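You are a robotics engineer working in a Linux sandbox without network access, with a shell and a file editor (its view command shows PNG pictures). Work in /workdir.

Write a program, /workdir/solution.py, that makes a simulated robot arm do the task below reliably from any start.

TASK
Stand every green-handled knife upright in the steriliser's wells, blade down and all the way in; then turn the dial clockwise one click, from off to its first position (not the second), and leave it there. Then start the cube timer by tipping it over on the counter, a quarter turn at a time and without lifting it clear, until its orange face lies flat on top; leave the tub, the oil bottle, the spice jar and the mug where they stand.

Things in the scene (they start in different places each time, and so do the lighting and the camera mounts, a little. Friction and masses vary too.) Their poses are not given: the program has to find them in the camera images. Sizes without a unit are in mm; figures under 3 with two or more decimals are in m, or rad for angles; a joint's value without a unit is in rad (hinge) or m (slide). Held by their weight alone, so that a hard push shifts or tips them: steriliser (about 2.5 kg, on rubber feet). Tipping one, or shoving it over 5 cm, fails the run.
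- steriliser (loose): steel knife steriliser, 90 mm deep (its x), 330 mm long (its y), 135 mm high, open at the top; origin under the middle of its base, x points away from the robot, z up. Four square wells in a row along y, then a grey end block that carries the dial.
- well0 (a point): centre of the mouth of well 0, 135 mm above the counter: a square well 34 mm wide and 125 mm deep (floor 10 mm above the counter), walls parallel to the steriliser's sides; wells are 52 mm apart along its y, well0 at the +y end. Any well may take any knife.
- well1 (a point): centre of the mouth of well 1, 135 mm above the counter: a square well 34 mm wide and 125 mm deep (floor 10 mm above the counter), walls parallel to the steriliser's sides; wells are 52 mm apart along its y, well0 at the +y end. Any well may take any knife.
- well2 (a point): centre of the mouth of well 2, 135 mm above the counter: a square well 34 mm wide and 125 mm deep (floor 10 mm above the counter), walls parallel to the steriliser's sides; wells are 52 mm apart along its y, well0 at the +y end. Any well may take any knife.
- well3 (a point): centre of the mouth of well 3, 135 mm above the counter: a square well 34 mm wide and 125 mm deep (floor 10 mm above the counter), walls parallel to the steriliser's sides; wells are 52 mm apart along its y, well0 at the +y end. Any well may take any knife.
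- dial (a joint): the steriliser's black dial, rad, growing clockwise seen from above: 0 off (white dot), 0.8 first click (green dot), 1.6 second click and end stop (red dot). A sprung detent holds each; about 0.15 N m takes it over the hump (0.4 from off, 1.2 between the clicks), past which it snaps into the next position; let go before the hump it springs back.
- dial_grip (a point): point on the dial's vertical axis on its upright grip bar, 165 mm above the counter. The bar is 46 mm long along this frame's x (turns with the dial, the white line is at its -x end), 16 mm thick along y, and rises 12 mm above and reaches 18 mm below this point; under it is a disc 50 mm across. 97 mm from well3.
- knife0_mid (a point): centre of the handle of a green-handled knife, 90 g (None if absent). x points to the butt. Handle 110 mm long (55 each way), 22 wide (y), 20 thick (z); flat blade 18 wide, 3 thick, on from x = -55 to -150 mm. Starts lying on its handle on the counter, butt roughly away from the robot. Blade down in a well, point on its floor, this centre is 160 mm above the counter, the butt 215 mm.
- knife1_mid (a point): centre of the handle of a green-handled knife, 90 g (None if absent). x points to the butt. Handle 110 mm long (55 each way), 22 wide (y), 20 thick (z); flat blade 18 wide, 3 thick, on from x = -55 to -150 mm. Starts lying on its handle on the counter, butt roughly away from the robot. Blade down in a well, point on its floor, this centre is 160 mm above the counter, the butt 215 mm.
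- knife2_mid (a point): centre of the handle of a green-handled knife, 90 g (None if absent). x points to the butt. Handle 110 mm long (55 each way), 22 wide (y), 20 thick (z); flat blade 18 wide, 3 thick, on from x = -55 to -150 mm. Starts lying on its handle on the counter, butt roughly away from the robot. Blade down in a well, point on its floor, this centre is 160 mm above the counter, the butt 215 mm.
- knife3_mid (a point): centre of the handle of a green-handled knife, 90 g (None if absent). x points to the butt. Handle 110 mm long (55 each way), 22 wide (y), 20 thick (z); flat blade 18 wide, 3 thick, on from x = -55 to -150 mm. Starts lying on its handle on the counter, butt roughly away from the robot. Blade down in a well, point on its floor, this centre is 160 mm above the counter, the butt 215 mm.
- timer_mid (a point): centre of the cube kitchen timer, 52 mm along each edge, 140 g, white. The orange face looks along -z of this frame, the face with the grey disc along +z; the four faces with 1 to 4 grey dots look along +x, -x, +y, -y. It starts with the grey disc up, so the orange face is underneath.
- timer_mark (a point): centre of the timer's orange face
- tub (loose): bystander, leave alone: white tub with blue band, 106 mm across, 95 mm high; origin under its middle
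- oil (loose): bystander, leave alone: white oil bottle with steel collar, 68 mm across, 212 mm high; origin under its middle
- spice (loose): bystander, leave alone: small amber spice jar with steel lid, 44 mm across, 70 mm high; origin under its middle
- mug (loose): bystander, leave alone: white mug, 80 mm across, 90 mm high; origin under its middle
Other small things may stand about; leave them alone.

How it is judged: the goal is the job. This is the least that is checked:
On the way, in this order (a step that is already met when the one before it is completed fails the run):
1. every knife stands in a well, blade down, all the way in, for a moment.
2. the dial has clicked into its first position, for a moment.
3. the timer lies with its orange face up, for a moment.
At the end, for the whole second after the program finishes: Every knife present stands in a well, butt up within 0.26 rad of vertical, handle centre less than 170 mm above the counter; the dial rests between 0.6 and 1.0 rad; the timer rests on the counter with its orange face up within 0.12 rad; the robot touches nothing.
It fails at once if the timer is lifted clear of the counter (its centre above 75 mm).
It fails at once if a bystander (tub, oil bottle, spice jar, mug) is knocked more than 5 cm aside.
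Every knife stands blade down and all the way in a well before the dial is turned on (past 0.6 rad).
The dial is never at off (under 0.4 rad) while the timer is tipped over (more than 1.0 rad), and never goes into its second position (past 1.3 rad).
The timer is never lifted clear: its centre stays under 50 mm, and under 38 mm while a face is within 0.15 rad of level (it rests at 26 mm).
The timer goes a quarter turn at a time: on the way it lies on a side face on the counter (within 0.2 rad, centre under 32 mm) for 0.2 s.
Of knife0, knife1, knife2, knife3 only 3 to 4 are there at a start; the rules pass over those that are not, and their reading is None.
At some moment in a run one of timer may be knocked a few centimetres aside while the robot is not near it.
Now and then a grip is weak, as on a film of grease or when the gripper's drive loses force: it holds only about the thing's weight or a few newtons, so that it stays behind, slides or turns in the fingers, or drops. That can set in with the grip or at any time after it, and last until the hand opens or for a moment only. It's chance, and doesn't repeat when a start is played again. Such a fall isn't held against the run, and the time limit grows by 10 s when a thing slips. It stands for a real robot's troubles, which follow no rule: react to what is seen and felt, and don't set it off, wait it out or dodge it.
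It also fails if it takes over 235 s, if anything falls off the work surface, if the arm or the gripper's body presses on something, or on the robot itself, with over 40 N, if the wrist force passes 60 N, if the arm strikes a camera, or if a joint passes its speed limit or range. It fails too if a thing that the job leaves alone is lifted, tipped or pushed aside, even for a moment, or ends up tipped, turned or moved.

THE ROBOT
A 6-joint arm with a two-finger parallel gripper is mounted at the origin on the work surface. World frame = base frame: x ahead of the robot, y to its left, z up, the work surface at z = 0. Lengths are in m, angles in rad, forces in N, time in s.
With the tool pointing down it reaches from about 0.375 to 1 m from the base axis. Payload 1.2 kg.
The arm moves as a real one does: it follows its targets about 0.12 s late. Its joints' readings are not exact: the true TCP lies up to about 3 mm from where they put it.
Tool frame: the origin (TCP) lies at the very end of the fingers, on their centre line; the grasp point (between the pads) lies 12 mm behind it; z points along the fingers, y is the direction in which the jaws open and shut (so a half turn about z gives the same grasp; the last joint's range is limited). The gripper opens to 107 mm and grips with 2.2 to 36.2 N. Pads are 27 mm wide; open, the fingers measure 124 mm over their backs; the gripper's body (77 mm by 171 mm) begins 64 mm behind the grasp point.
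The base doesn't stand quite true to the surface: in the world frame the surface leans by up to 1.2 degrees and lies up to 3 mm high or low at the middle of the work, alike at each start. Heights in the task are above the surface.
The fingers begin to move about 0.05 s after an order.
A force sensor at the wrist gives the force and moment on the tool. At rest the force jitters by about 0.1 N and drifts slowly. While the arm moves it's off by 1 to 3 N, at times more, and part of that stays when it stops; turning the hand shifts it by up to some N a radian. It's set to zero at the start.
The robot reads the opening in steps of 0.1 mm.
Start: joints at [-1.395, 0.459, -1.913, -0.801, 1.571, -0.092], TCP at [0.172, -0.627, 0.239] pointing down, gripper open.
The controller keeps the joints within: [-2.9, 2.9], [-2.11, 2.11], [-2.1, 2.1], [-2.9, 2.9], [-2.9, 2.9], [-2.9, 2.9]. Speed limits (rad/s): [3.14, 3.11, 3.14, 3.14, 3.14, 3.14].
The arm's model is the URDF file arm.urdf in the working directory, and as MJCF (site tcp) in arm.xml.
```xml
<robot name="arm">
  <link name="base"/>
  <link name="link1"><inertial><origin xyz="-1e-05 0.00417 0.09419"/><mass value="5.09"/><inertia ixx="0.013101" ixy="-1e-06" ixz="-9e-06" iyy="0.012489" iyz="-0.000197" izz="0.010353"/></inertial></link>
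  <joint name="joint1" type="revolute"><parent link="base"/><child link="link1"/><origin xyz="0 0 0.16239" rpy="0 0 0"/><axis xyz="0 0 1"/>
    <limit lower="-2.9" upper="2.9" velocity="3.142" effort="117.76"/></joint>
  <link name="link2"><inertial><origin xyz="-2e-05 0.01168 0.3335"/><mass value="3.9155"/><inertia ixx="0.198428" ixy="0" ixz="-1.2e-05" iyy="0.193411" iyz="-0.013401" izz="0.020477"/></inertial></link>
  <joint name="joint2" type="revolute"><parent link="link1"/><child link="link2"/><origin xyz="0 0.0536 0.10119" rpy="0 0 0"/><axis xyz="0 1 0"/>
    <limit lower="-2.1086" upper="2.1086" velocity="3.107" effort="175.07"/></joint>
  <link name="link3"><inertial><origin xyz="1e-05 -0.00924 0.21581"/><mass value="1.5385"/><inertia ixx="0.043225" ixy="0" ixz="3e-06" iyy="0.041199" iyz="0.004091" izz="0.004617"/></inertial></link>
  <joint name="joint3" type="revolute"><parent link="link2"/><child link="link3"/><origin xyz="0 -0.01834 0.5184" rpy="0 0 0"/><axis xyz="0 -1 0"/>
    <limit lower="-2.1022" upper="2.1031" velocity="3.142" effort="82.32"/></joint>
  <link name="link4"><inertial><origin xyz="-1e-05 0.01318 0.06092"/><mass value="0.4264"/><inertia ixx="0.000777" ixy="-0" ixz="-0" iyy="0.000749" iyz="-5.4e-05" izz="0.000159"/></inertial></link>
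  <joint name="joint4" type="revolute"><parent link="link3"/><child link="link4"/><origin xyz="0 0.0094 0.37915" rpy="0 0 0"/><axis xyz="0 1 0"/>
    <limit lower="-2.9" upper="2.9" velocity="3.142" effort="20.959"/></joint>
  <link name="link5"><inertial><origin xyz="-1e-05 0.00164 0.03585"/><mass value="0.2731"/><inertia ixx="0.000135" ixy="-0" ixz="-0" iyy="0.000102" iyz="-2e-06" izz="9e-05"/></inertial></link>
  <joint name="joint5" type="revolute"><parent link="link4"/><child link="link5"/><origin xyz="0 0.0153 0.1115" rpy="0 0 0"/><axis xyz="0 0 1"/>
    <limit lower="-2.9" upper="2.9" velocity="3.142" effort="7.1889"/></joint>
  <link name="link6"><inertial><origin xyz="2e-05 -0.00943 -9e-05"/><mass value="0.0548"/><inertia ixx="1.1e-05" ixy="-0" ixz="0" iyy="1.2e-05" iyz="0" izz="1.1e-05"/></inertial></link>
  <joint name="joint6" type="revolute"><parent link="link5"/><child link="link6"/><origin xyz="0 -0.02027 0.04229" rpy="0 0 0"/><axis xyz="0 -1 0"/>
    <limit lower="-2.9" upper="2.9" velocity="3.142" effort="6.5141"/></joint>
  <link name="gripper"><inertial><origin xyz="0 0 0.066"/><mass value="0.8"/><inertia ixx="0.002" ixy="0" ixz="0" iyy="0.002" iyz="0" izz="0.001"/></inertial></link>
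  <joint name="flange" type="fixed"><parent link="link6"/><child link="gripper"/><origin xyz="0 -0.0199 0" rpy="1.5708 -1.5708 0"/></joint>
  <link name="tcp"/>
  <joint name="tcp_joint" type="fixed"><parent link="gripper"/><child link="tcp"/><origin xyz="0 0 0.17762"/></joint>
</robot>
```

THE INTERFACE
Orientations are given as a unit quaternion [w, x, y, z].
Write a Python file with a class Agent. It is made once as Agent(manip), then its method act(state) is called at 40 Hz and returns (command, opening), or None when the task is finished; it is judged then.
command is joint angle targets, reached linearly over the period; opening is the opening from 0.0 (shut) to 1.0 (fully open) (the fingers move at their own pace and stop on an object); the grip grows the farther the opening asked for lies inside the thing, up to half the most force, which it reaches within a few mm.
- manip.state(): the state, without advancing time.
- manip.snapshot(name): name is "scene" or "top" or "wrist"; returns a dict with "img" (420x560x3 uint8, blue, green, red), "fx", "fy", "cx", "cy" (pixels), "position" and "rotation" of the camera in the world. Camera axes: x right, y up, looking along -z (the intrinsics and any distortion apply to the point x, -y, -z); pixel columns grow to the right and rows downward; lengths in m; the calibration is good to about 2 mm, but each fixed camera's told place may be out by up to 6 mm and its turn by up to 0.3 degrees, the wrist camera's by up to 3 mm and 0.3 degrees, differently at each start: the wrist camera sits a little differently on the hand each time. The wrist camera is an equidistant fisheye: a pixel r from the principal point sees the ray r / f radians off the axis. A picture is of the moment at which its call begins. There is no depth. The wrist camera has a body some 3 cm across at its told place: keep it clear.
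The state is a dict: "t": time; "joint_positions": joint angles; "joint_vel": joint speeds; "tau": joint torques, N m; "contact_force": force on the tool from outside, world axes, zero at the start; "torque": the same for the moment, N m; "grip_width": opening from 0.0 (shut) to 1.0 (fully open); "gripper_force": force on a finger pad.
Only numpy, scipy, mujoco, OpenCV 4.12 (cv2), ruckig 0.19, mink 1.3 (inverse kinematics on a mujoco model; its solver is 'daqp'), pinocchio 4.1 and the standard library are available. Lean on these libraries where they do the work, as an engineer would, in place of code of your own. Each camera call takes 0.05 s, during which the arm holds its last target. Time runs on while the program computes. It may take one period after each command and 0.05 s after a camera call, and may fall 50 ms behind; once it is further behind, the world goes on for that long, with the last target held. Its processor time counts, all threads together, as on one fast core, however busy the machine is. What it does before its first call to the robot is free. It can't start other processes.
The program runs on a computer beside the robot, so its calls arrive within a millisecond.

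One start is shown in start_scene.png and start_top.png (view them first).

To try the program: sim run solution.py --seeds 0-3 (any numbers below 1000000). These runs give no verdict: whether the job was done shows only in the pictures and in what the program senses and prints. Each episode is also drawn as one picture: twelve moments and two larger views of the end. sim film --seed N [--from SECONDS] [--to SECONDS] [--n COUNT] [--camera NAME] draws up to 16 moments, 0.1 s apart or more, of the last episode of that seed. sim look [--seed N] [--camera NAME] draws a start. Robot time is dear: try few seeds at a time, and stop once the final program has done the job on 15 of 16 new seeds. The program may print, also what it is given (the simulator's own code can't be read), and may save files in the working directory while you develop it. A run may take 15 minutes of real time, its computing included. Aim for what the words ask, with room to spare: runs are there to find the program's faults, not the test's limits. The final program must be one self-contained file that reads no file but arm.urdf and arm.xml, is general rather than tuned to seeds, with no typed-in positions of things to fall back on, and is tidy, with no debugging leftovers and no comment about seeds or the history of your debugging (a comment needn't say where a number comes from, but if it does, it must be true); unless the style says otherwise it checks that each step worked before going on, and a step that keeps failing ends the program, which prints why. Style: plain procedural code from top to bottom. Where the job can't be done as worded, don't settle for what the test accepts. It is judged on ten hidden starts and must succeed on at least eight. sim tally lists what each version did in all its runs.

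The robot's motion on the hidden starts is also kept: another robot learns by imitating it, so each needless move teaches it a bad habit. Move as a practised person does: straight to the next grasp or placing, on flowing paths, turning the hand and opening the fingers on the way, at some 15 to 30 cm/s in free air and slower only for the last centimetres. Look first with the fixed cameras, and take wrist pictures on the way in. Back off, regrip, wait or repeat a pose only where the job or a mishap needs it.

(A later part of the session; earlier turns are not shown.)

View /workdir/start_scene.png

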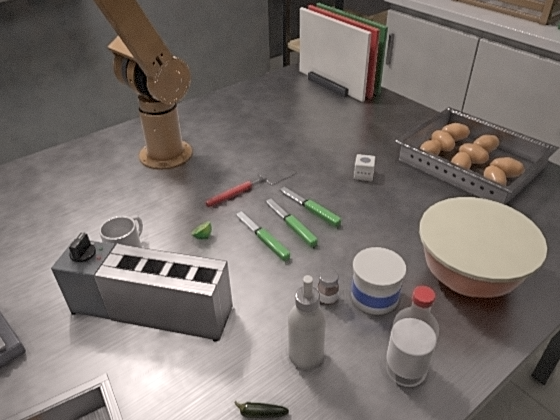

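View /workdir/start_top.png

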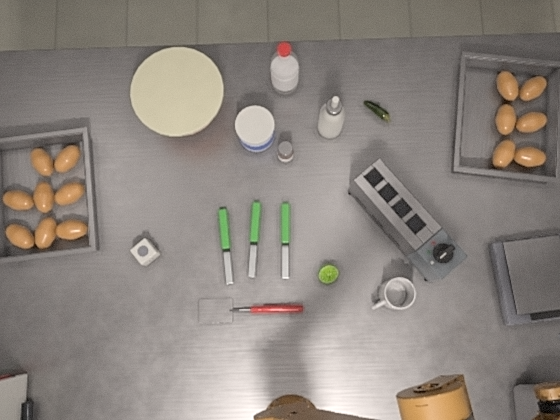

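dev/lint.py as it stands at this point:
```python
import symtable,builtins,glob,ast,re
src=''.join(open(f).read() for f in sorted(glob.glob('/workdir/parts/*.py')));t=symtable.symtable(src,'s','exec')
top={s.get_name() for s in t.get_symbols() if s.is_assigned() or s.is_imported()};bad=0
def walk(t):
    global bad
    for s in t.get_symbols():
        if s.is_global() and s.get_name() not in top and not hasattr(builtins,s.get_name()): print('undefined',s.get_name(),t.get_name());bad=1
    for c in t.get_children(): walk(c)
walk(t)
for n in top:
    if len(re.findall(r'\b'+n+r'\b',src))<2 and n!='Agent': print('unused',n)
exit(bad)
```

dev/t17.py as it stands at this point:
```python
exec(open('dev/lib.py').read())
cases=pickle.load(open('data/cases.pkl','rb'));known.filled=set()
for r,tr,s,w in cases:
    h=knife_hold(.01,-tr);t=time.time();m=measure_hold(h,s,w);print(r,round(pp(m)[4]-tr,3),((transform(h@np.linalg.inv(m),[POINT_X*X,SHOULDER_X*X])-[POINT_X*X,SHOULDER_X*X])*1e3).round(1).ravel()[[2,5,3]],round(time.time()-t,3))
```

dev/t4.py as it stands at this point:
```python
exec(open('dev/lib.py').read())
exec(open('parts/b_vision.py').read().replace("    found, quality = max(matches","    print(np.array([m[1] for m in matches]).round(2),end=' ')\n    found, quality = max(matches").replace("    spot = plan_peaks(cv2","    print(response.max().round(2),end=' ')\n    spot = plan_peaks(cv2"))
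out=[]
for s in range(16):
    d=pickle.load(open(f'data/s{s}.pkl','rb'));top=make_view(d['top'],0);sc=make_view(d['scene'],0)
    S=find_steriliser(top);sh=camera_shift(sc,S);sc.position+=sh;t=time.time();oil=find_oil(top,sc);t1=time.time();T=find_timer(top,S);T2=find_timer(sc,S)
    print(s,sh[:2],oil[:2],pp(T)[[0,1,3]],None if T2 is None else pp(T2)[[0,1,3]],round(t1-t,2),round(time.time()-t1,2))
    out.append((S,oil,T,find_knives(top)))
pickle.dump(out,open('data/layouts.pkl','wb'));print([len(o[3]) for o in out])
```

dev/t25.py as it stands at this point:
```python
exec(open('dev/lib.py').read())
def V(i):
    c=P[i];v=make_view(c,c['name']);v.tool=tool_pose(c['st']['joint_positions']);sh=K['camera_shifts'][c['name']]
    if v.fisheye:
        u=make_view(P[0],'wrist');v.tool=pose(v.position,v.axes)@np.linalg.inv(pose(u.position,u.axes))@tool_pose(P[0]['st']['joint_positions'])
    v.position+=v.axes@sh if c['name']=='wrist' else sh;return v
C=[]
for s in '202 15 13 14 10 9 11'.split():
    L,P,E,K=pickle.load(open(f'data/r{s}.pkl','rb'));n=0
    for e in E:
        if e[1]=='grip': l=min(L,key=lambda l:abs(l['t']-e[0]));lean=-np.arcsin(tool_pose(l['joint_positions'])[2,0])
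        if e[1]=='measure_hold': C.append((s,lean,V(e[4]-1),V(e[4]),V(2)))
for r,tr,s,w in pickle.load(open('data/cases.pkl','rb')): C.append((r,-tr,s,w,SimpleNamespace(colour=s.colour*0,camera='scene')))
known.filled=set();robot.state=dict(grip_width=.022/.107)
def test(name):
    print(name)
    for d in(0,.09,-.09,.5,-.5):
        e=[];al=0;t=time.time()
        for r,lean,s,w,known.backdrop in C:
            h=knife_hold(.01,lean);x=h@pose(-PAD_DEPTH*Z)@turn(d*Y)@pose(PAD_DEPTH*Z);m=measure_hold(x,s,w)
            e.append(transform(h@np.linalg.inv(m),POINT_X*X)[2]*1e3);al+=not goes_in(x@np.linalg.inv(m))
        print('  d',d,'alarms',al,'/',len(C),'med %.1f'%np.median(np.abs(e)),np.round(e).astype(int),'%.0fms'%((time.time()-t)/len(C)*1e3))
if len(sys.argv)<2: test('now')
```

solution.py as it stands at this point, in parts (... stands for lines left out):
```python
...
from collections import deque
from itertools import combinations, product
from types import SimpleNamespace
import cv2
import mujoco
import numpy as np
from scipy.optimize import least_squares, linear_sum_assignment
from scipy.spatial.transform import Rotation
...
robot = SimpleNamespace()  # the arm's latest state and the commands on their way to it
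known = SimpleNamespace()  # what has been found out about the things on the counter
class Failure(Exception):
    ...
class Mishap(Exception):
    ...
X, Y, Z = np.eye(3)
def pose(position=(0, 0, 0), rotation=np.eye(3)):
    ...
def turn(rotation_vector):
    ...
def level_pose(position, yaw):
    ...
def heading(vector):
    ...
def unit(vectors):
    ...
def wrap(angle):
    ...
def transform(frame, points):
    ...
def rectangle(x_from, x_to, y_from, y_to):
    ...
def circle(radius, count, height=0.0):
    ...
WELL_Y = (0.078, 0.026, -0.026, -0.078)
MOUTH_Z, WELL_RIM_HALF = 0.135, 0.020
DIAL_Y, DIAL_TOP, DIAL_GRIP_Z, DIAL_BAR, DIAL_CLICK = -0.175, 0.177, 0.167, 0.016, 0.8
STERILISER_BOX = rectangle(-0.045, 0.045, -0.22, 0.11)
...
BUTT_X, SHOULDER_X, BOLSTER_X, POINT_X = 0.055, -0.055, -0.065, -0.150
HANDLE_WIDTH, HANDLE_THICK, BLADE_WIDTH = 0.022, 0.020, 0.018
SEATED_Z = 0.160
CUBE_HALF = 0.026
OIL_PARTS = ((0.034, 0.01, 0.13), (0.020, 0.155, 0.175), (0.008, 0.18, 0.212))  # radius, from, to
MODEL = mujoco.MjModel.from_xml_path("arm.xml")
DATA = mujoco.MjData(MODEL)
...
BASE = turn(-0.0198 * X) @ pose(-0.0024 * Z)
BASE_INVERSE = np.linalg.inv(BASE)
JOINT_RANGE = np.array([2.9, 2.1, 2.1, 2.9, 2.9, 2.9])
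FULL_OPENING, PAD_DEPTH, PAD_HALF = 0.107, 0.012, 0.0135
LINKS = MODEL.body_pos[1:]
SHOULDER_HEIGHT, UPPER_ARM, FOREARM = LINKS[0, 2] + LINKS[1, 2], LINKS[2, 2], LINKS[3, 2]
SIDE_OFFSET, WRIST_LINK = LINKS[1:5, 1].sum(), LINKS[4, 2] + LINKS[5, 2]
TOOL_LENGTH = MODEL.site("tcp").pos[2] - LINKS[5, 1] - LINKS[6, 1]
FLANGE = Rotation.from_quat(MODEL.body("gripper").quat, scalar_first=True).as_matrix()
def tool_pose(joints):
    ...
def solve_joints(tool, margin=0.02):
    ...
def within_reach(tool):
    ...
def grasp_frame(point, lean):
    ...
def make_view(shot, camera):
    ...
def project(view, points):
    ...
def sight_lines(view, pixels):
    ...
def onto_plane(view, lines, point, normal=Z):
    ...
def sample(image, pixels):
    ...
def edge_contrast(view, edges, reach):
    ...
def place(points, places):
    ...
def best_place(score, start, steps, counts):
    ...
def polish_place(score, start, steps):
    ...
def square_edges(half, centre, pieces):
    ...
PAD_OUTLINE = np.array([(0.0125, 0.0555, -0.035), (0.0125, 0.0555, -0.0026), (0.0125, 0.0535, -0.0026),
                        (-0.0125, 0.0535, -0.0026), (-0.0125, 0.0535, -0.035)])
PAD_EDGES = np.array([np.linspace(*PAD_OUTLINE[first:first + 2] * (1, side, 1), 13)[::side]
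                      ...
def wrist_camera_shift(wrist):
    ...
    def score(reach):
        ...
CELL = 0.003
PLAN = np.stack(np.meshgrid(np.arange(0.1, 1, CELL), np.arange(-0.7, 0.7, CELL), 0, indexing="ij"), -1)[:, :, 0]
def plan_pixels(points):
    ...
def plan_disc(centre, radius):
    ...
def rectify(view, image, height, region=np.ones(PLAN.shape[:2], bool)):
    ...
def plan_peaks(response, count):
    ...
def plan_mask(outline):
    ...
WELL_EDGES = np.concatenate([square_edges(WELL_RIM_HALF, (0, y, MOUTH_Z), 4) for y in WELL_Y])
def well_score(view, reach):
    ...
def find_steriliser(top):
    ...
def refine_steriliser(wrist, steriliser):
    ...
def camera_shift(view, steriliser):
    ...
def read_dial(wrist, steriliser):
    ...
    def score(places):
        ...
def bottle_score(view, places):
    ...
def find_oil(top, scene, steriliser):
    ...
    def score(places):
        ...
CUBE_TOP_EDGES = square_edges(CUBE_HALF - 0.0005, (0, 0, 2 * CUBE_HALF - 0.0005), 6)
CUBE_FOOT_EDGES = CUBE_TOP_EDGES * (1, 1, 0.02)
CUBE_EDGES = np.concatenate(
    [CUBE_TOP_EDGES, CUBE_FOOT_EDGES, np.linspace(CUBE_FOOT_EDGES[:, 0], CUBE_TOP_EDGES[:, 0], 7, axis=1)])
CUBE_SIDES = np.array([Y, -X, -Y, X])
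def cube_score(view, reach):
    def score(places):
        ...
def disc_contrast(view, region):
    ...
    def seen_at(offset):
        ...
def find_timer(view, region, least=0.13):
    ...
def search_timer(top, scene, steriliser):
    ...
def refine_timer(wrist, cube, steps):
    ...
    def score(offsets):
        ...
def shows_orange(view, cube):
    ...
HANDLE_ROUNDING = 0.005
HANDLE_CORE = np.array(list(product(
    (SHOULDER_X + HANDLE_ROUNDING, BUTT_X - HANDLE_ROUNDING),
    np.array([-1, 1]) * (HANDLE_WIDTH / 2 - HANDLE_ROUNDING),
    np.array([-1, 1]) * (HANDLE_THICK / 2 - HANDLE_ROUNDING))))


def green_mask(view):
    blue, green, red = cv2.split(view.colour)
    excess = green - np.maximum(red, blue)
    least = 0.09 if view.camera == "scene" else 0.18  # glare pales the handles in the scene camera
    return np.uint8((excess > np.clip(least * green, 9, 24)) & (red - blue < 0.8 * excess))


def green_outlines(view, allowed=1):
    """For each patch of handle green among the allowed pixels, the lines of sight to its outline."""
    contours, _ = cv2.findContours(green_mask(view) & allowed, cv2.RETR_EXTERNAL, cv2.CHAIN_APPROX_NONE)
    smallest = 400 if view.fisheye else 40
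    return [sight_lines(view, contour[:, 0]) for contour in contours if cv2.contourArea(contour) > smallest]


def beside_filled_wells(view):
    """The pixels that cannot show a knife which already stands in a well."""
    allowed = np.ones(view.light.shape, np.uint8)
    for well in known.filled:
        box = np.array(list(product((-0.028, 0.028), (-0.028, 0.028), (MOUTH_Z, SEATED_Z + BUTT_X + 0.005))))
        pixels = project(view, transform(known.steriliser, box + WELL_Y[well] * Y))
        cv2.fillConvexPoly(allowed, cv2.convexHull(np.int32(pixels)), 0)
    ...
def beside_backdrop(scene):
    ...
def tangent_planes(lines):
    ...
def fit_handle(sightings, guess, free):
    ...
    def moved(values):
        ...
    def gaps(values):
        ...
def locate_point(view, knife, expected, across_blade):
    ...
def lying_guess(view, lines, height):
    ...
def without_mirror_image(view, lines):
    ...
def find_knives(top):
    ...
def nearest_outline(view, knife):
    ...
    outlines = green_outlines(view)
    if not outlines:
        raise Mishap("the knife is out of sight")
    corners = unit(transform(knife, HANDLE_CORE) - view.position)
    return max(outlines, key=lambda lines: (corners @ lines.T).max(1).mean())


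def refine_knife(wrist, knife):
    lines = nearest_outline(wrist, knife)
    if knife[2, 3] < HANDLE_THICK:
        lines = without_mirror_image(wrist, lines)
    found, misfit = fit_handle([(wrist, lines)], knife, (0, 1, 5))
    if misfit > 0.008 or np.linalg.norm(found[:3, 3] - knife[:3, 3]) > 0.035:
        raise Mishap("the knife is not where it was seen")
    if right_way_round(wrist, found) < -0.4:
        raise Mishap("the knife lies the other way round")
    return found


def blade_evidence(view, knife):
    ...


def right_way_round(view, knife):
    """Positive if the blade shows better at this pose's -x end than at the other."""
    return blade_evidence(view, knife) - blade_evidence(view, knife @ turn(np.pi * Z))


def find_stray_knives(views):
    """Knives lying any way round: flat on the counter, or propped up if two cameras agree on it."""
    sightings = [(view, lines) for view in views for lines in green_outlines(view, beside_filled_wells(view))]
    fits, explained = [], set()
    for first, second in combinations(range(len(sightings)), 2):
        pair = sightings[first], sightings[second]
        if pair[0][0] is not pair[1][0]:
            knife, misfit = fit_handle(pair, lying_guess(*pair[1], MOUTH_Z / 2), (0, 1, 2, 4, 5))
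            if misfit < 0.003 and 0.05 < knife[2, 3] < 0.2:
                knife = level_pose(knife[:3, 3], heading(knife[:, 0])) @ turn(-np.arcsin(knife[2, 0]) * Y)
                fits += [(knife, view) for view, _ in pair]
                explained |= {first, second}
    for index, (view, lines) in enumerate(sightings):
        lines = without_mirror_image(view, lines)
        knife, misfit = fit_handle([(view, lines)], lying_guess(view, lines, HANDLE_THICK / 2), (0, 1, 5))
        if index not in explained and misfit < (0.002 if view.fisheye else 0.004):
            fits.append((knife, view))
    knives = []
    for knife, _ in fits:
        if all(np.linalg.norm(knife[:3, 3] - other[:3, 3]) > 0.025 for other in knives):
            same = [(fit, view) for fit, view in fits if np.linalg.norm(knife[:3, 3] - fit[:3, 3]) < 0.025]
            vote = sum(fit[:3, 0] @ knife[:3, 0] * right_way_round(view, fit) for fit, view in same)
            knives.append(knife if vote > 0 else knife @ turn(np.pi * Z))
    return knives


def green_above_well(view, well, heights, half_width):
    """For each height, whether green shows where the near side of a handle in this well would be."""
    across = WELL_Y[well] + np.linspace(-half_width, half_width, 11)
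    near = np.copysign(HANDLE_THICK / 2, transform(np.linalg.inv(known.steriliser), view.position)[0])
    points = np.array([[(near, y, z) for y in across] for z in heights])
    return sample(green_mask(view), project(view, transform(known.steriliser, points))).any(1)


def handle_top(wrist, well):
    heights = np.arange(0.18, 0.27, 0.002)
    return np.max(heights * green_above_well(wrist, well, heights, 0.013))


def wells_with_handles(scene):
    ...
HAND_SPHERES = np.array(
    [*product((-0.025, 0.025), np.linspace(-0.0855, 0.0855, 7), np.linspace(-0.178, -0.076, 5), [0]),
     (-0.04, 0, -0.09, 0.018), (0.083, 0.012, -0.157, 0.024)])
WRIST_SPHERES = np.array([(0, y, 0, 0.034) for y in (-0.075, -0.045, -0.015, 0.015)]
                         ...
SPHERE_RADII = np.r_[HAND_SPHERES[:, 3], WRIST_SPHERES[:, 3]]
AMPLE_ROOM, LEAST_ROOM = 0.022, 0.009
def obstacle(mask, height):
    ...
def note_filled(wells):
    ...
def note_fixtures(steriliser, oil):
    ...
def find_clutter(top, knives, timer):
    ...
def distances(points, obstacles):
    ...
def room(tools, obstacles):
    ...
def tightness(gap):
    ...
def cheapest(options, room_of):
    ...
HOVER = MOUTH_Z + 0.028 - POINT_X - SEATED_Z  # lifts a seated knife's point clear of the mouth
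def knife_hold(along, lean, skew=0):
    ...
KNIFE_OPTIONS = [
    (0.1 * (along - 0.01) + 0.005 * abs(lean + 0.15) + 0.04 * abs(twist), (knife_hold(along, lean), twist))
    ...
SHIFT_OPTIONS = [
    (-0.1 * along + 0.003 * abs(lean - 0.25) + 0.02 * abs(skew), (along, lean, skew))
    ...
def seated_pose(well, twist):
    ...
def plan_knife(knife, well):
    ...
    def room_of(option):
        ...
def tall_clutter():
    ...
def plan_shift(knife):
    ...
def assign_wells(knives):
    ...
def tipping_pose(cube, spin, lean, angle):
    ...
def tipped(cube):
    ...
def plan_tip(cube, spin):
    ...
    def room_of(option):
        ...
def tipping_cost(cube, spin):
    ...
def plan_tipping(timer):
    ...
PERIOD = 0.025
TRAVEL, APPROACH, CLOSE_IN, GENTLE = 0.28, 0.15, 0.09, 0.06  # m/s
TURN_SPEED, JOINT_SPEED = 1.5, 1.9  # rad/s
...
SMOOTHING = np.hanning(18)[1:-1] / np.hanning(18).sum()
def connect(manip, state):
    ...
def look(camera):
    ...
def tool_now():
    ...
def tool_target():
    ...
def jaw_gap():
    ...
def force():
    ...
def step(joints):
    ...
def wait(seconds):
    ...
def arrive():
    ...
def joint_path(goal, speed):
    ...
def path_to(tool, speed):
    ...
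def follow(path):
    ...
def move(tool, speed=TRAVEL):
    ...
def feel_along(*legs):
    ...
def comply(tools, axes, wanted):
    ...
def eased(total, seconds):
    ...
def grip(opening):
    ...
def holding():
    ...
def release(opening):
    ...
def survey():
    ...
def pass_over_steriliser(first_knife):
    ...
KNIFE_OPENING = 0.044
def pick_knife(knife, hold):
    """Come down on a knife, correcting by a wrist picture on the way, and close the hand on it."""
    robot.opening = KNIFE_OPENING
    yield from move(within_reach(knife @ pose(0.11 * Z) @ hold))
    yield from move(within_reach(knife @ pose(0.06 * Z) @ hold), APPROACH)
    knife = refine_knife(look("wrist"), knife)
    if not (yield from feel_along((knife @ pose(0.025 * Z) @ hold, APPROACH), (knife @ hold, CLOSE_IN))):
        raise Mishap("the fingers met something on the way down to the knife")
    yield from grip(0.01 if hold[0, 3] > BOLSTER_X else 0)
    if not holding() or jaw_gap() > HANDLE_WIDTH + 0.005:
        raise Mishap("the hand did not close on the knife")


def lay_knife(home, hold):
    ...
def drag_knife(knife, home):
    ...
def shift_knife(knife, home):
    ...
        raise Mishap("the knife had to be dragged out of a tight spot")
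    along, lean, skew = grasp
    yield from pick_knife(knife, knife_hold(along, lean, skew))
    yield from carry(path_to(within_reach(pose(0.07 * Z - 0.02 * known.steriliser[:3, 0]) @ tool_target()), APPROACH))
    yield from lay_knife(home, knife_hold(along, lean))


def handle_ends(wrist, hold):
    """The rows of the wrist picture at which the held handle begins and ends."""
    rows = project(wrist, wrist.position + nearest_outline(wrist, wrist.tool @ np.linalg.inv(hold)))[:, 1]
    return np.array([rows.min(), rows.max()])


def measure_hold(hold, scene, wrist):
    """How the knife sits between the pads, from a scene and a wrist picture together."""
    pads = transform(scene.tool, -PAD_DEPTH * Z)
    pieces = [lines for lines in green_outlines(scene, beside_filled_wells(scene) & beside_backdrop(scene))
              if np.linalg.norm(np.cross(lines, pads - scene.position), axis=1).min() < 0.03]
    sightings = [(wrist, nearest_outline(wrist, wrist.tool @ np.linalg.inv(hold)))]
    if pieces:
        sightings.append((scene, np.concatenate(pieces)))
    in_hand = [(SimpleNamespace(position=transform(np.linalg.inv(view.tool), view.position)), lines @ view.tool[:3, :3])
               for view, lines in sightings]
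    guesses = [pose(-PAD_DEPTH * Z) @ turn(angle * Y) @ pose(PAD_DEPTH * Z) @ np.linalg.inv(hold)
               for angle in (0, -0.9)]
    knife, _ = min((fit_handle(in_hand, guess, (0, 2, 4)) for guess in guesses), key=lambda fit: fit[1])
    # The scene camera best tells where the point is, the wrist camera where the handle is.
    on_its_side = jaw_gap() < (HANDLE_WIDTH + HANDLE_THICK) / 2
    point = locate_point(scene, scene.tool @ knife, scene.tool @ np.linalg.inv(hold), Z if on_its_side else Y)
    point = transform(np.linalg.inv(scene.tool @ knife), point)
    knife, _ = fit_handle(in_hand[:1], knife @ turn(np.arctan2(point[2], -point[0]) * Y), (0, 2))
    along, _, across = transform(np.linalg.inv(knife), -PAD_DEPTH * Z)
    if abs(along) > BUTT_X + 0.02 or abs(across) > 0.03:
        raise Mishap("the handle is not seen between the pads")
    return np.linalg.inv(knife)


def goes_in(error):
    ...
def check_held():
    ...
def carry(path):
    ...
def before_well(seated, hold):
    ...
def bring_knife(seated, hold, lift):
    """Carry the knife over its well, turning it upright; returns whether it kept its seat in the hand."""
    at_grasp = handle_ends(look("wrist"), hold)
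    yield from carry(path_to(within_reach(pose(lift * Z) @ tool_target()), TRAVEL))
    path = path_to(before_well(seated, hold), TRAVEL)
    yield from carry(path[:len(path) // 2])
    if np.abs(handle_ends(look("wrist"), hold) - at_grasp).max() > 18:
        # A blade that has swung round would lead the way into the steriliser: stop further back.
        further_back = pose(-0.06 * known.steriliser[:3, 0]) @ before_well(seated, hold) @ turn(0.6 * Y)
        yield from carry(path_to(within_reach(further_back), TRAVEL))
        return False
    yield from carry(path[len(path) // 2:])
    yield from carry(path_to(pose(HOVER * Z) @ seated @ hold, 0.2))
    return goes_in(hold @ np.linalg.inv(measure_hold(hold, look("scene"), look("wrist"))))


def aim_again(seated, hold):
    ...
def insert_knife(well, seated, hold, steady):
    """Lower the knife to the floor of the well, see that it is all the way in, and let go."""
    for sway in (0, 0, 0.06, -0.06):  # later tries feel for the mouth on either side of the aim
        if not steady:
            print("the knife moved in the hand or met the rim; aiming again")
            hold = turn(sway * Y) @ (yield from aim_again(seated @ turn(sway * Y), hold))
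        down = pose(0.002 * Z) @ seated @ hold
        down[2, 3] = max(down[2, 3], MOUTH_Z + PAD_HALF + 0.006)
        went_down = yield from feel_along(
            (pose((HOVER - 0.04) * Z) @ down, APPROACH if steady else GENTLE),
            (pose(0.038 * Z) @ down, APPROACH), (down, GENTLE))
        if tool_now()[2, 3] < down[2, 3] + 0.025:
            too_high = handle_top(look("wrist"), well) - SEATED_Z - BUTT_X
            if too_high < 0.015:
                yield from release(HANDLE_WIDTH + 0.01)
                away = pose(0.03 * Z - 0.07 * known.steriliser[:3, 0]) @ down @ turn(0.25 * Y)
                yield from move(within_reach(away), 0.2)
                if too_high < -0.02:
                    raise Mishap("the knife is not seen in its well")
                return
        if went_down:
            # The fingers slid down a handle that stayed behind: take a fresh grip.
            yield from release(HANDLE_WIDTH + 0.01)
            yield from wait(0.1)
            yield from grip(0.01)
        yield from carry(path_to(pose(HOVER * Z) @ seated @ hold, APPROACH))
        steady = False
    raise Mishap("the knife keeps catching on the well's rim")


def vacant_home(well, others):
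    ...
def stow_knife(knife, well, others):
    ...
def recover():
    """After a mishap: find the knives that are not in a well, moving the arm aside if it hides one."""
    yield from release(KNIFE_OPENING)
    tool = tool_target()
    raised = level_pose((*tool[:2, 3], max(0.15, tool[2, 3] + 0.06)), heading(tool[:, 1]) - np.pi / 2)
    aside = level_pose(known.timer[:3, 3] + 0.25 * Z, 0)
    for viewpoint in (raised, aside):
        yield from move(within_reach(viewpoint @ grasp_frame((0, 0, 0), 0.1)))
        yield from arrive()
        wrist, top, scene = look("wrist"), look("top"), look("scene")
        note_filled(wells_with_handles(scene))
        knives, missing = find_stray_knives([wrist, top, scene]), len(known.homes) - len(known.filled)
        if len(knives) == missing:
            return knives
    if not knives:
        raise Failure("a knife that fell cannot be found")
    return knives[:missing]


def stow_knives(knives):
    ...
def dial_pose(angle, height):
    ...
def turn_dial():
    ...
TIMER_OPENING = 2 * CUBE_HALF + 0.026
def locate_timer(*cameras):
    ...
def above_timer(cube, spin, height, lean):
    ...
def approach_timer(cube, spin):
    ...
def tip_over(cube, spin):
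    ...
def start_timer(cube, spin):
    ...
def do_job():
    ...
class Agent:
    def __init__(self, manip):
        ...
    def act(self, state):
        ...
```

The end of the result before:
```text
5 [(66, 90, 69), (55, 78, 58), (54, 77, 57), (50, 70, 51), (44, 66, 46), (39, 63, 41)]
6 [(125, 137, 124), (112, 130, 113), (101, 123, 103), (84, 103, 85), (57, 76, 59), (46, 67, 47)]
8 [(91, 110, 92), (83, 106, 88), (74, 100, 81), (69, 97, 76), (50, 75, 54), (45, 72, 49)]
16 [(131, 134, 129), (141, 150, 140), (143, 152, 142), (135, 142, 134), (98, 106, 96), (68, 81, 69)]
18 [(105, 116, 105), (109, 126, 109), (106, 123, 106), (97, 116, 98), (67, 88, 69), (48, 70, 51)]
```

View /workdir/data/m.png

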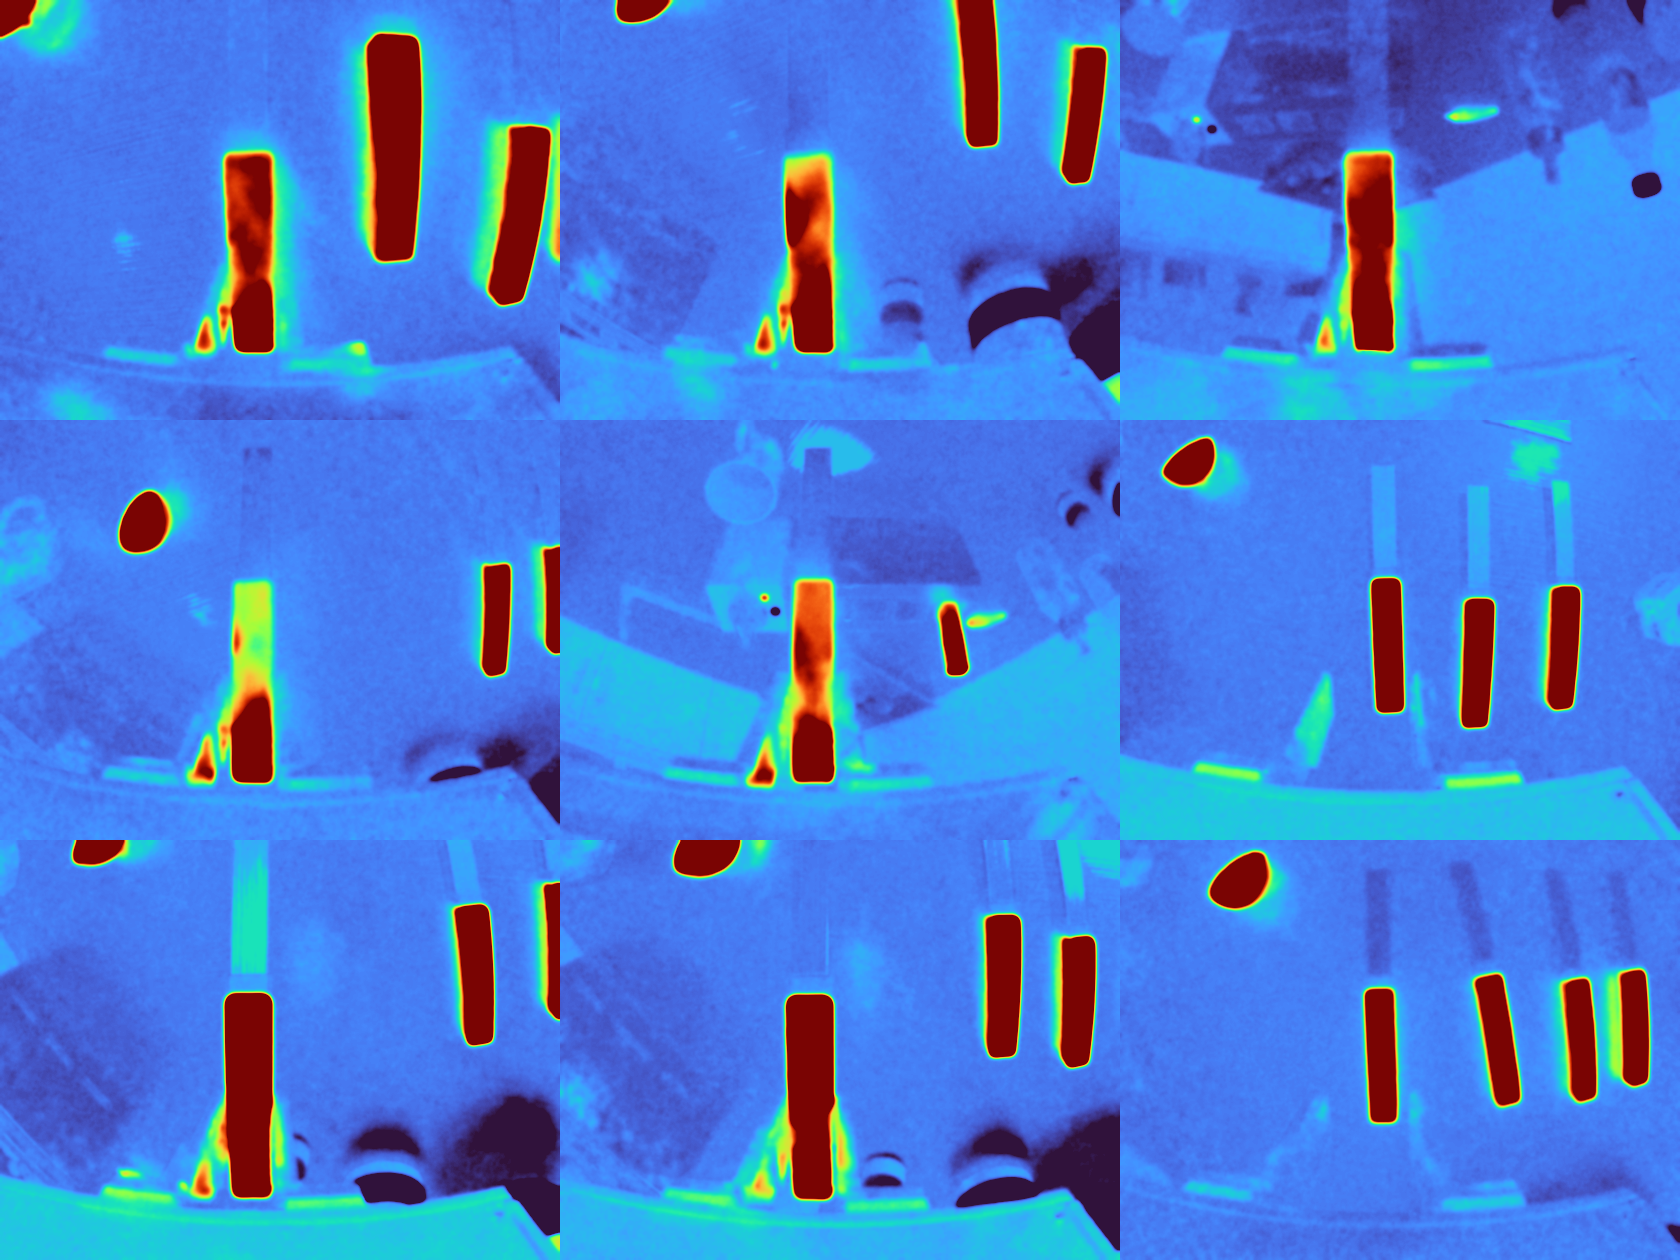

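```bash
cd /workdir && python - <<'E'
exec(open('dev/ed.py').read())
span('b','def green_mask','def green_outlines','''def green_mask(view):
    blue, green, red = cv2.split(view.colour)
    excess = green - np.maximum(red, blue)
    share = 0.09 if view.camera == "scene" else 0.18  # the scene camera sees the handles paler
    least, not_yellow = np.clip(share * green, 9, 24), red - blue < 0.8 * excess
    mask = (excess > least) & not_yellow
    if view.fisheye:
        # Glare can leave part of a handle barely green: add adjoining tints with nothing much greener beside them.
        pale = excess > np.maximum(0.6 * cv2.dilate(excess, np.ones((9, 41))), 5)
        pale = cv2.morphologyEx(np.uint8(pale & not_yellow & (green > 60)), cv2.MORPH_OPEN, np.ones((5, 5)))
        _, labels = cv2.connectedComponents(pale | mask)
        mask = (np.bincount(labels[mask], minlength=labels.max() + 1) > 0)[labels]
    return np.uint8(mask)


''')
E
cat > dev/t28.py <<'E'
exec(open('dev/lib.py').read())
def old(view):
    blue, green, red = cv2.split(view.colour);excess = green - np.maximum(red, blue)
    return np.uint8((excess > np.clip(.18 * green, 9, 24)) & (red - blue < 0.8 * excess))
R=[];T=[]
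for f in sorted(glob.glob('data/r*.pkl')):
    L,P,E,K=pickle.load(open(f,'rb'))
    used={e[4] for e in E if e[1] in('refine_knife','handle_ends','measure_hold','handle_top')}|{e[4]-2 for e in E if e[1]=='find_stray_knives'}|({18} if '301' in f else set())
    for i,c in enumerate(P):
        if c['name']!='wrist' or i not in used:continue
        v=make_view(c,'wrist');a=old(v);t=time.time();b=green_mask(v);T.append(time.time()-t);im=c['img'].copy()
        cv2.drawContours(im,cv2.findContours(b,0,1)[0],-1,(0,255,255),1);cv2.drawContours(im,cv2.findContours(a,0,1)[0],-1,(255,0,255),1)
        d=int((b>cv2.dilate(a,np.ones((3,3))))[:,170:390].sum());cv2.putText(im,f"{f[5:-4]}:{i} {d}",(5,412),0,.8,(0,255,255),2);R.append((d,im))
R.sort(key=lambda r:-r[0]);print(len(R),[r[0] for r in R[:70]],np.mean(T));mont([cv2.resize(r[1],(448,336),interpolation=cv2.INTER_AREA) for r in R[:20]],4)
E
python dev/t28.py
```

View /workdir/data/m.png

```text
519 [3218, 2700, 2483, 1695, 1563, 1470, 1441, 1402, 907, 562, 514, 513, 504, 408, 337, 332, 284, 283, 280, 278, 278, 276, 275, 274, 272, 272, 267, 267, 266, 262, 261, 259, 254, 253, 249, 237, 236, 235, 234, 231, 230, 228, 226, 225, 225, 222, 220, 217, 216, 215, 213, 204, 204, 204, 202, 195, 195, 194, 193, 187, 179, 178, 178, 175, 174, 167, 165, 163, 160, 158] 0.002415827933074422
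```

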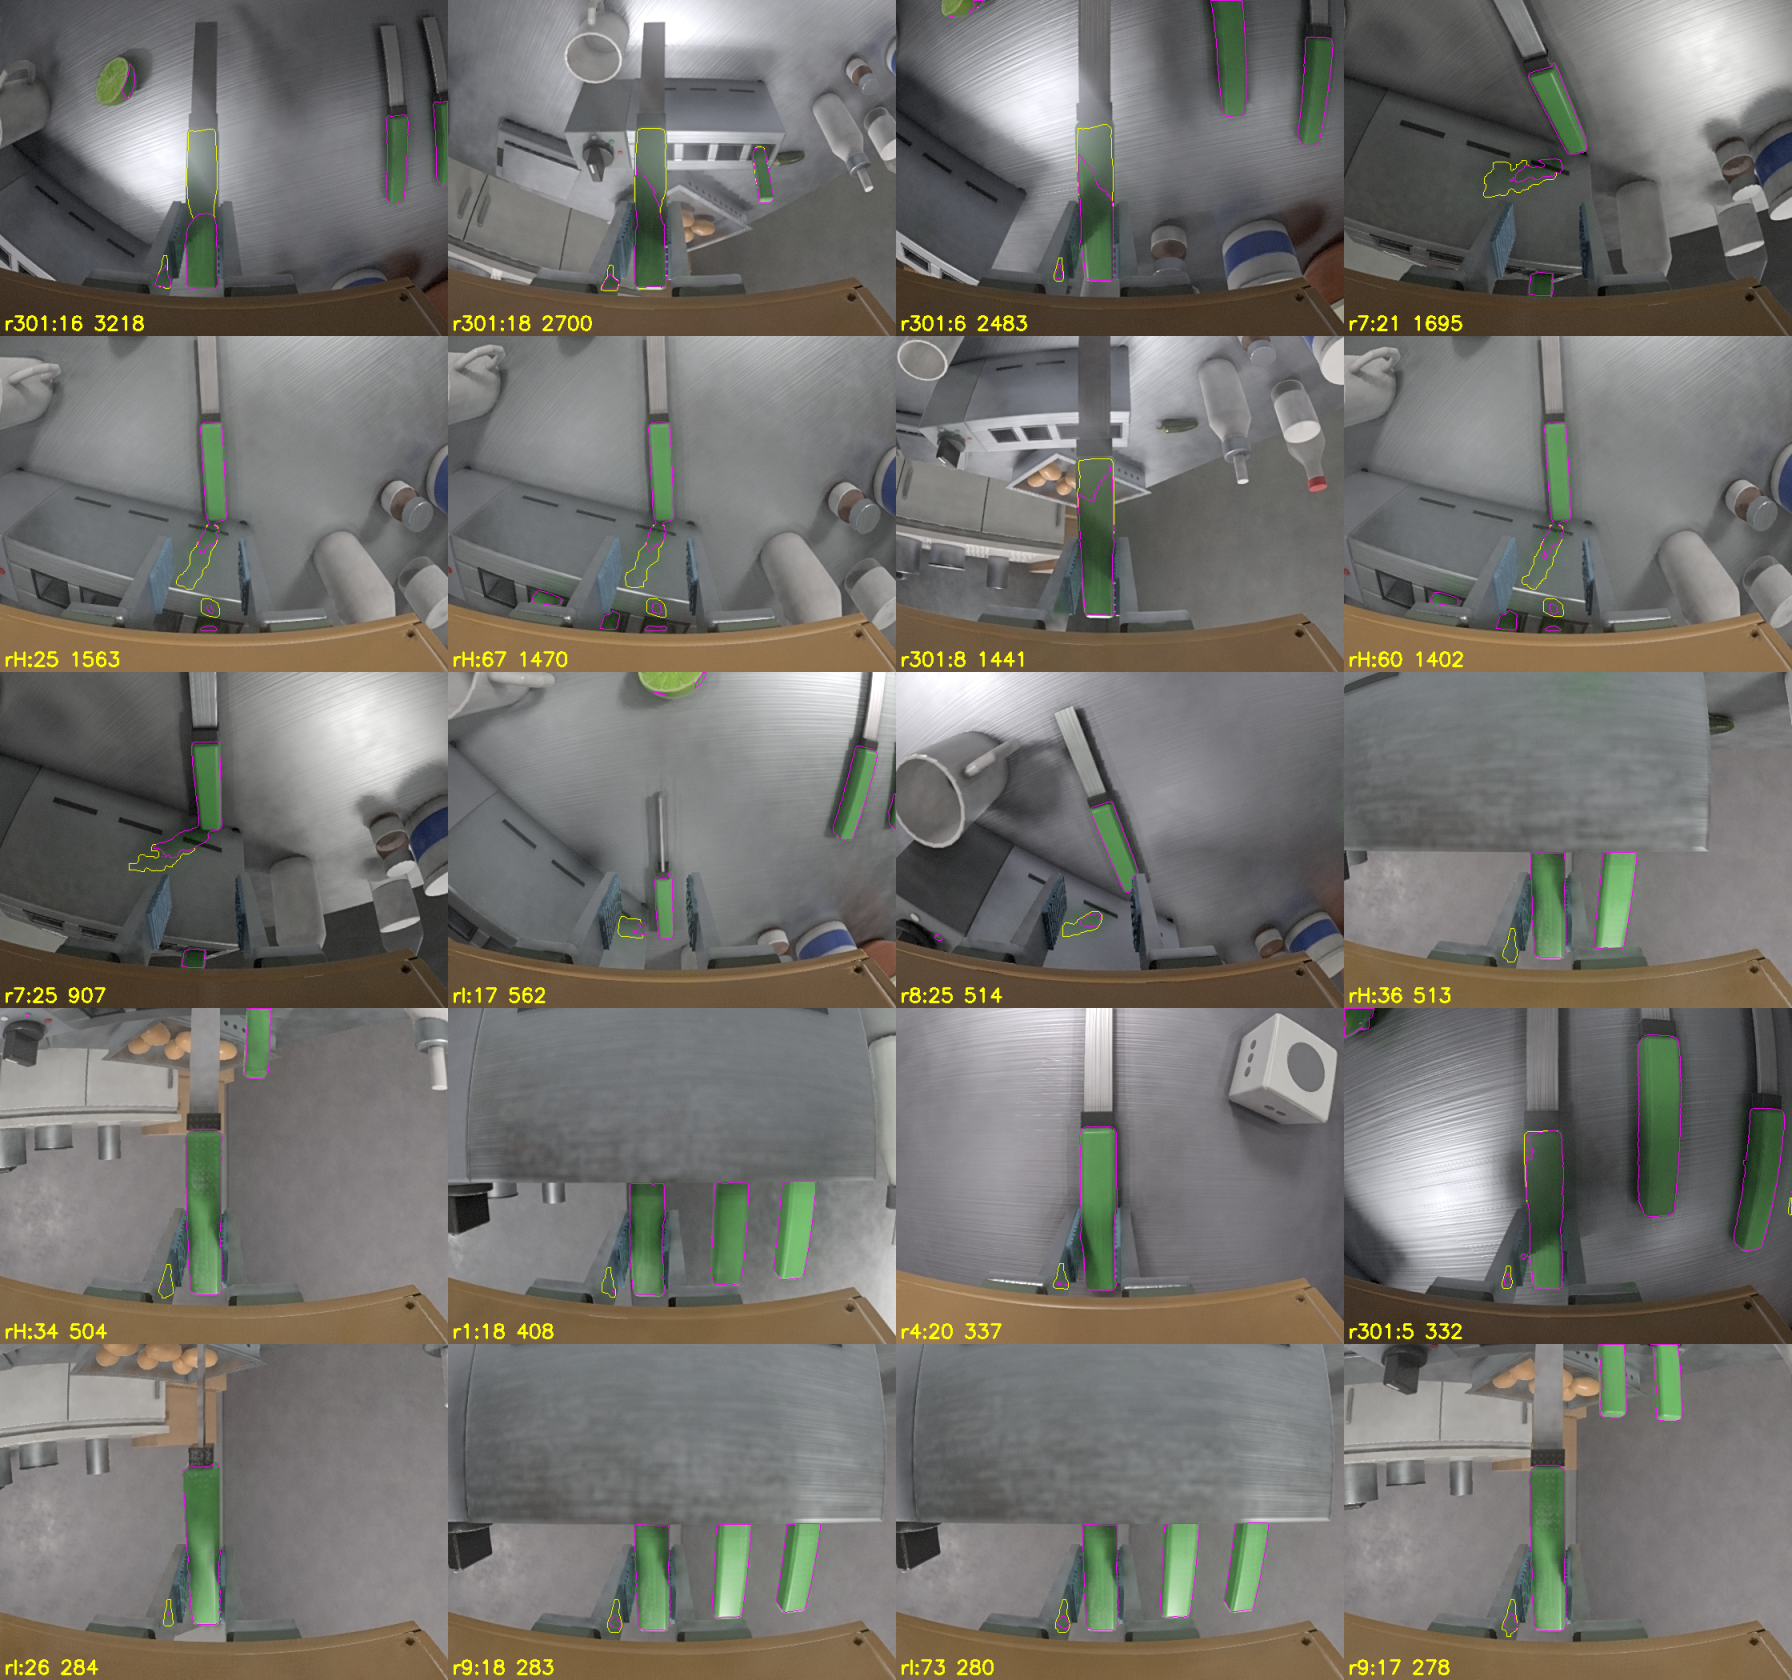

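```bash
cd /workdir && python - <<'E'
exec(open('dev/ed.py').read())
sub('b','mask = (np.bincount(labels[mask], minlength=labels.max() + 1) > 0)[labels]','mask |= (np.bincount(labels[mask & (excess > 20)], minlength=labels.max() + 1) > 200)[labels]')
E
python dev/t28.py; python dev/t25.py | head -3; cat > dev/t29.py <<'E'
exec(open('dev/lib.py').read())
D=[(s,pickle.load(open(f'data/s{s}.pkl','rb'))) for s in range(16)]
for s in(202,301):
    P=pickle.load(open(f'data/r{s}.pkl','rb'))[1];D.append((s,dict({p['name']:p for p in P[:3]},st=P[0]['st'])))
for s,d in D:
    connect(SimpleNamespace(snapshot=d.get,state=lambda:d['st']),d['st']);K=survey();top,sc=look('top'),look('scene');o=[]
    for k in K:
        b,g,r=sample(top.colour,project(top,transform(k,np.linspace((-.04,0,.01),(.04,0,.01),9)))).T;e=g-np.maximum(r,b);o.append('%d/%d'%(e.min(),g[e.argmin()]))
    F=[fit_handle([(sc,l)],lying_guess(sc,l,.01),(0,1,5)) for l in green_outlines(sc)]
    print(s,o,'counter',int(np.exp(sample(top.light,project(top,transform(K[1],[[.08,0,0]])))[0])-10),[(round(m*1e3,1),round(min(np.linalg.norm((k-q)[:3,3]) for q in K)*1e3)) for k,m in F if m<.012])
E
python dev/t29.py
```

```text
519 [3122, 2599, 2396, 1441, 1206, 1188, 1075, 907, 514, 272, 195, 187, 179, 111, 104, 90, 84, 81, 78, 78, 74, 67, 51, 47, 28, 26, 23, 22, 21, 19, 19, 18, 11, 11, 10, 10, 9, 9, 9, 9, 7, 7, 7, 7, 6, 6, 6, 6, 6, 4, 4, 2, 1, 0, 0, 0, 0, 0, 0, 0, 0, 0, 0, 0, 0, 0, 0, 0, 0, 0] 0.002433929829239156
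now
0 ['52/126', '52/124', '53/126', '52/130'] counter 104 [(np.float64(1.8), 5), (np.float64(2.6), 7), (np.float64(3.1), 7), (np.float64(3.7), 8)]
1 ['70/181', '68/180', '69/179'] counter 155 [(np.float64(1.5), 1), (np.float64(1.1), 1), (np.float64(0.8), 1), (np.float64(4.5), 1694)]
2 ['57/144', '55/142', '56/140', '53/148'] counter 134 [(np.float64(2.6), 2), (np.float64(2.8), 2), (np.float64(3.0), 2), (np.float64(2.9), 2)]
3 ['52/141', '54/140', '56/136'] counter 149 [(np.float64(3.3), 3), (np.float64(3.7), 4), (np.float64(3.8), 5)]
4 ['72/180', '64/157', '72/178'] counter 144 [(np.float64(1.3), 4), (np.float64(3.2), 4), (np.float64(2.8), 4)]
5 ['48/107', '50/117', '49/118'] counter 83 [(np.float64(1.9), 3), (np.float64(1.8), 4), (np.float64(1.1), 4), (np.float64(6.5), 1726)]
6 ['64/162', '63/159', '61/159'] counter 138 [(np.float64(0.7), 2), (np.float64(1.4), 3), (np.float64(1.2), 3)]
7 ['59/162', '57/162', '57/159'] counter 182 [(np.float64(3.0), 3), (np.float64(3.2), 3), (np.float64(3.6), 5), (np.float64(10.2), 1761)]
8 ['62/157', '61/153', '59/142', '63/163'] counter 155 [(np.float64(3.4), 5), (np.float64(4.5), 9), (np.float64(5.4), 10), (np.float64(5.8), 13)]
9 ['54/135', '54/136', '54/139', '53/129'] counter 121 [(np.float64(0.7), 2), (np.float64(0.6), 3), (np.float64(0.8), 2), (np.float64(0.7), 4)]
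10 ['57/156', '58/157', '58/155'] counter 125 [(np.float64(5.1), 5), (np.float64(3.2), 4), (np.float64(2.3), 4)]
11 ['58/143', '57/141', '65/160', '54/128'] counter 131 [(np.float64(1.9), 1), (np.float64(2.1), 1), (np.float64(2.8), 1), (np.float64(3.1), 3)]
12 ['47/123', '50/126', '45/123', '48/124'] counter 126 [(np.float64(2.9), 5), (np.float64(4.9), 7), (np.float64(4.1), 9), (np.float64(6.4), 14), (np.float64(11.4), 1729)]
13 ['39/129', '37/132', '42/127'] counter 156 [(np.float64(2.3), 3), (np.float64(2.2), 4), (np.float64(2.0), 5)]
14 ['58/146', '58/154', '56/148'] counter 161 [(np.float64(5.3), 4), (np.float64(4.6), 3), (np.float64(5.4), 3)]
15 ['43/135', '43/138', '44/135', '45/140'] counter 153 [(np.float64(3.7), 4)]
202 ['57/138', '55/131', '53/130', '56/135'] counter 100 [(np.float64(1.3), 2), (np.float64(1.1), 4), (np.float64(0.9), 6), (np.float64(1.0), 7)]
301 ['54/139', '49/132', '52/136', '53/139'] counter 140 [(np.float64(2.5), 4), (np.float64(3.1), 4), (np.float64(4.7), 7), (np.float64(6.1), 11)]
Traceback (most recent call last):
  File "/workdir/dev/t25.py", line 23, in <module>
    if len(sys.argv)<2: test('now')
                        ~~~~^^^^^^^
  File "/workdir/dev/t25.py", line 20, in test
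    h=knife_hold(.01,lean);x=h@pose(-PAD_DEPTH*Z)@turn(d*Y)@pose(PAD_DEPTH*Z);m=measure_hold(x,s,w)
                                                                                ~~~~~~~~~~~~^^^^^^^
  File "<string>", line 1064, in measure_hold
  File "<string>", line 478, in beside_backdrop
  File "<string>", line 449, in green_mask
AttributeError: 'types.SimpleNamespace' object has no attribute 'fisheye'
```

```bash
cd /workdir && sed -i "s/camera='scene')/camera='scene',fisheye=False)/" dev/t25.py && cat > dev/t30.py <<'E'
exec(open('dev/t29.py').read().split('for s,d in D:')[0])
for s,d in D:
    v=make_view(d['top'],'top');F=[fit_handle([(v,l)],lying_guess(v,l,.01),(0,1,5)) for l in green_outlines(v)]
    print(s,' '.join('%.1f(%.0f,%.0f)'%(m*1e3,*(k[:2,3]*1e3)) for k,m in F))
E
python dev/t30.py > /tmp/a; python - <<'E'
exec(open('/workdir/dev/ed.py').read())
sub('b','''0.09 if view.camera == "scene" else 0.18  # the scene camera sees the handles paler''','''{"scene": 0.09, "top": 0.125, "wrist": 0.18}[view.camera]  # the fixed cameras see the handles paler''')
E
python dev/t30.py > /tmp/b; paste -d'\n' /tmp/a /tmp/b; python dev/t25.py 2>&1| head -4; python dev/lint.py; cat parts/*.py > solution.py; awk 'length>120' solution.py; md5sum solution.py; sim run solution.py --seeds 301
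```

```text
0 1.9(547,88) 1.4(560,7) 1.6(563,149) 1.5(563,240)
0 2.9(548,88) 2.6(561,7) 2.8(563,150) 2.4(564,240)
1 1.0(522,245) 1.4(531,6) 1.3(543,78)
1 2.3(522,245) 2.4(531,5) 2.2(542,78)
2 1.4(536,84) 0.9(544,164) 1.6(552,5) 1.0(570,244)
2 2.2(537,84) 1.7(544,164) 2.7(552,5) 1.2(571,244)
3 1.2(531,237) 1.1(539,156) 0.9(555,67)
3 1.1(532,237) 1.5(539,156) 2.1(555,67)
4 1.1(537,167) 0.9(546,-2) 0.9(564,249)
4 1.9(537,167) 1.9(546,-1) 2.0(564,249)
5 2.1(522,-3) 1.8(522,88) 1.3(539,238)
5 2.7(522,-2) 2.7(522,89) 2.2(540,239)
6 0.9(519,168) 0.9(521,232) 1.2(553,71)
6 1.8(520,168) 1.7(521,233) 1.5(553,71)
7 1.5(534,6) 1.6(559,77) 1.5(568,244)
7 0.9(534,6) 1.0(558,77) 1.0(568,244)
8 0.9(522,76) 1.2(527,150) 1.1(530,238) 1.1(561,-6)
8 2.0(522,76) 2.1(527,150) 2.0(531,238) 1.7(561,-6)
9 1.2(525,81) 1.0(524,169) 0.9(541,246) 1.4(560,11)
9 2.6(526,81) 2.1(525,169) 1.7(541,246) 2.5(560,11)
10 0.9(522,247) 1.0(536,92) 0.9(543,168)
10 2.4(536,92) 2.2(522,247) 2.1(544,168)
11 0.9(518,9) 1.1(544,156) 0.8(544,241) 0.7(558,84)
11 1.9(519,10) 2.2(544,156) 1.7(545,240) 1.7(559,83)
12 1.0(523,162) 0.9(536,2) 1.3(541,255) 0.8(563,94)
12 1.7(524,161) 1.6(536,1) 1.6(542,254) 1.8(564,93)
13 2.5(530,163) 3.2(552,237) 1.3(571,95)
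13 0.9(530,163) 1.2(552,237) 1.3(572,95)
14 0.9(529,91) 0.8(568,14) 1.2(567,249)
14 1.6(529,92) 1.6(567,249) 1.8(569,14)
15 2.0(537,236) 2.1(541,91) 1.8(546,171) 2.2(547,-6)
15 1.0(537,236) 1.0(541,91) 0.9(546,170) 0.8(547,-6)
202 1.9(531,238) 1.9(535,87) 1.8(538,-3) 2.2(550,156)
202 2.8(532,239) 3.0(535,88) 2.8(539,-2) 3.2(551,157)
301 0.8(518,75) 1.0(564,232) 1.0(566,157) 1.2(562,-1)
301 1.8(519,75) 1.6(564,231) 1.5(567,157) 1.6(562,-2)
now
  d 0 alarms 2 / 35 med 2.3 [-5  7  5 -1 -3 -2 -1 -2 -2 -2 -3  0  3  0  1  1 -1 -1 -2 -2  2 -5 -2  0  2  3  4  3  3  6 -1  4 -3 -3 -1] 36ms
  d 0.09 alarms 33 / 35 med 2.2 [-6  7  6 -1 -8 -1 -2 -2  0 -2 -4  6  2 -2  1  0 -2 -1 -1 -2  1 -6 -2  1  1  3 -1 -1  0  5 -7  4 -4 -4 -3] 36ms
  d -0.09 alarms 33 / 35 med 2.2 [-5 36  6  0 -3 16 -1 -2 -1 -2 -3  8  3  1  2  2 -2 -1 -2 -3  2 -5 -2  1  1  4  1  0  3  6 -1  3 -1 -3 -2] 36ms
0551a4a44288b90ee5692bbb123e4ef5  solution.py
seed 301: ran (56.55 s, 0.78 s of it while the program computed)
  peaks (forces smoothed over 0.04 s; joint_speed as a share of its limit): {'wrist_N': 5.88, 'joint_speed': 0.62}
  printed:
    the knife slipped out of the hand; looking again
    done: 4 knives in the wells, dial at its first click, timer orange face up
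seed 301 drawn, picture: /workdir/pics/film_68_301.png
1 run
```

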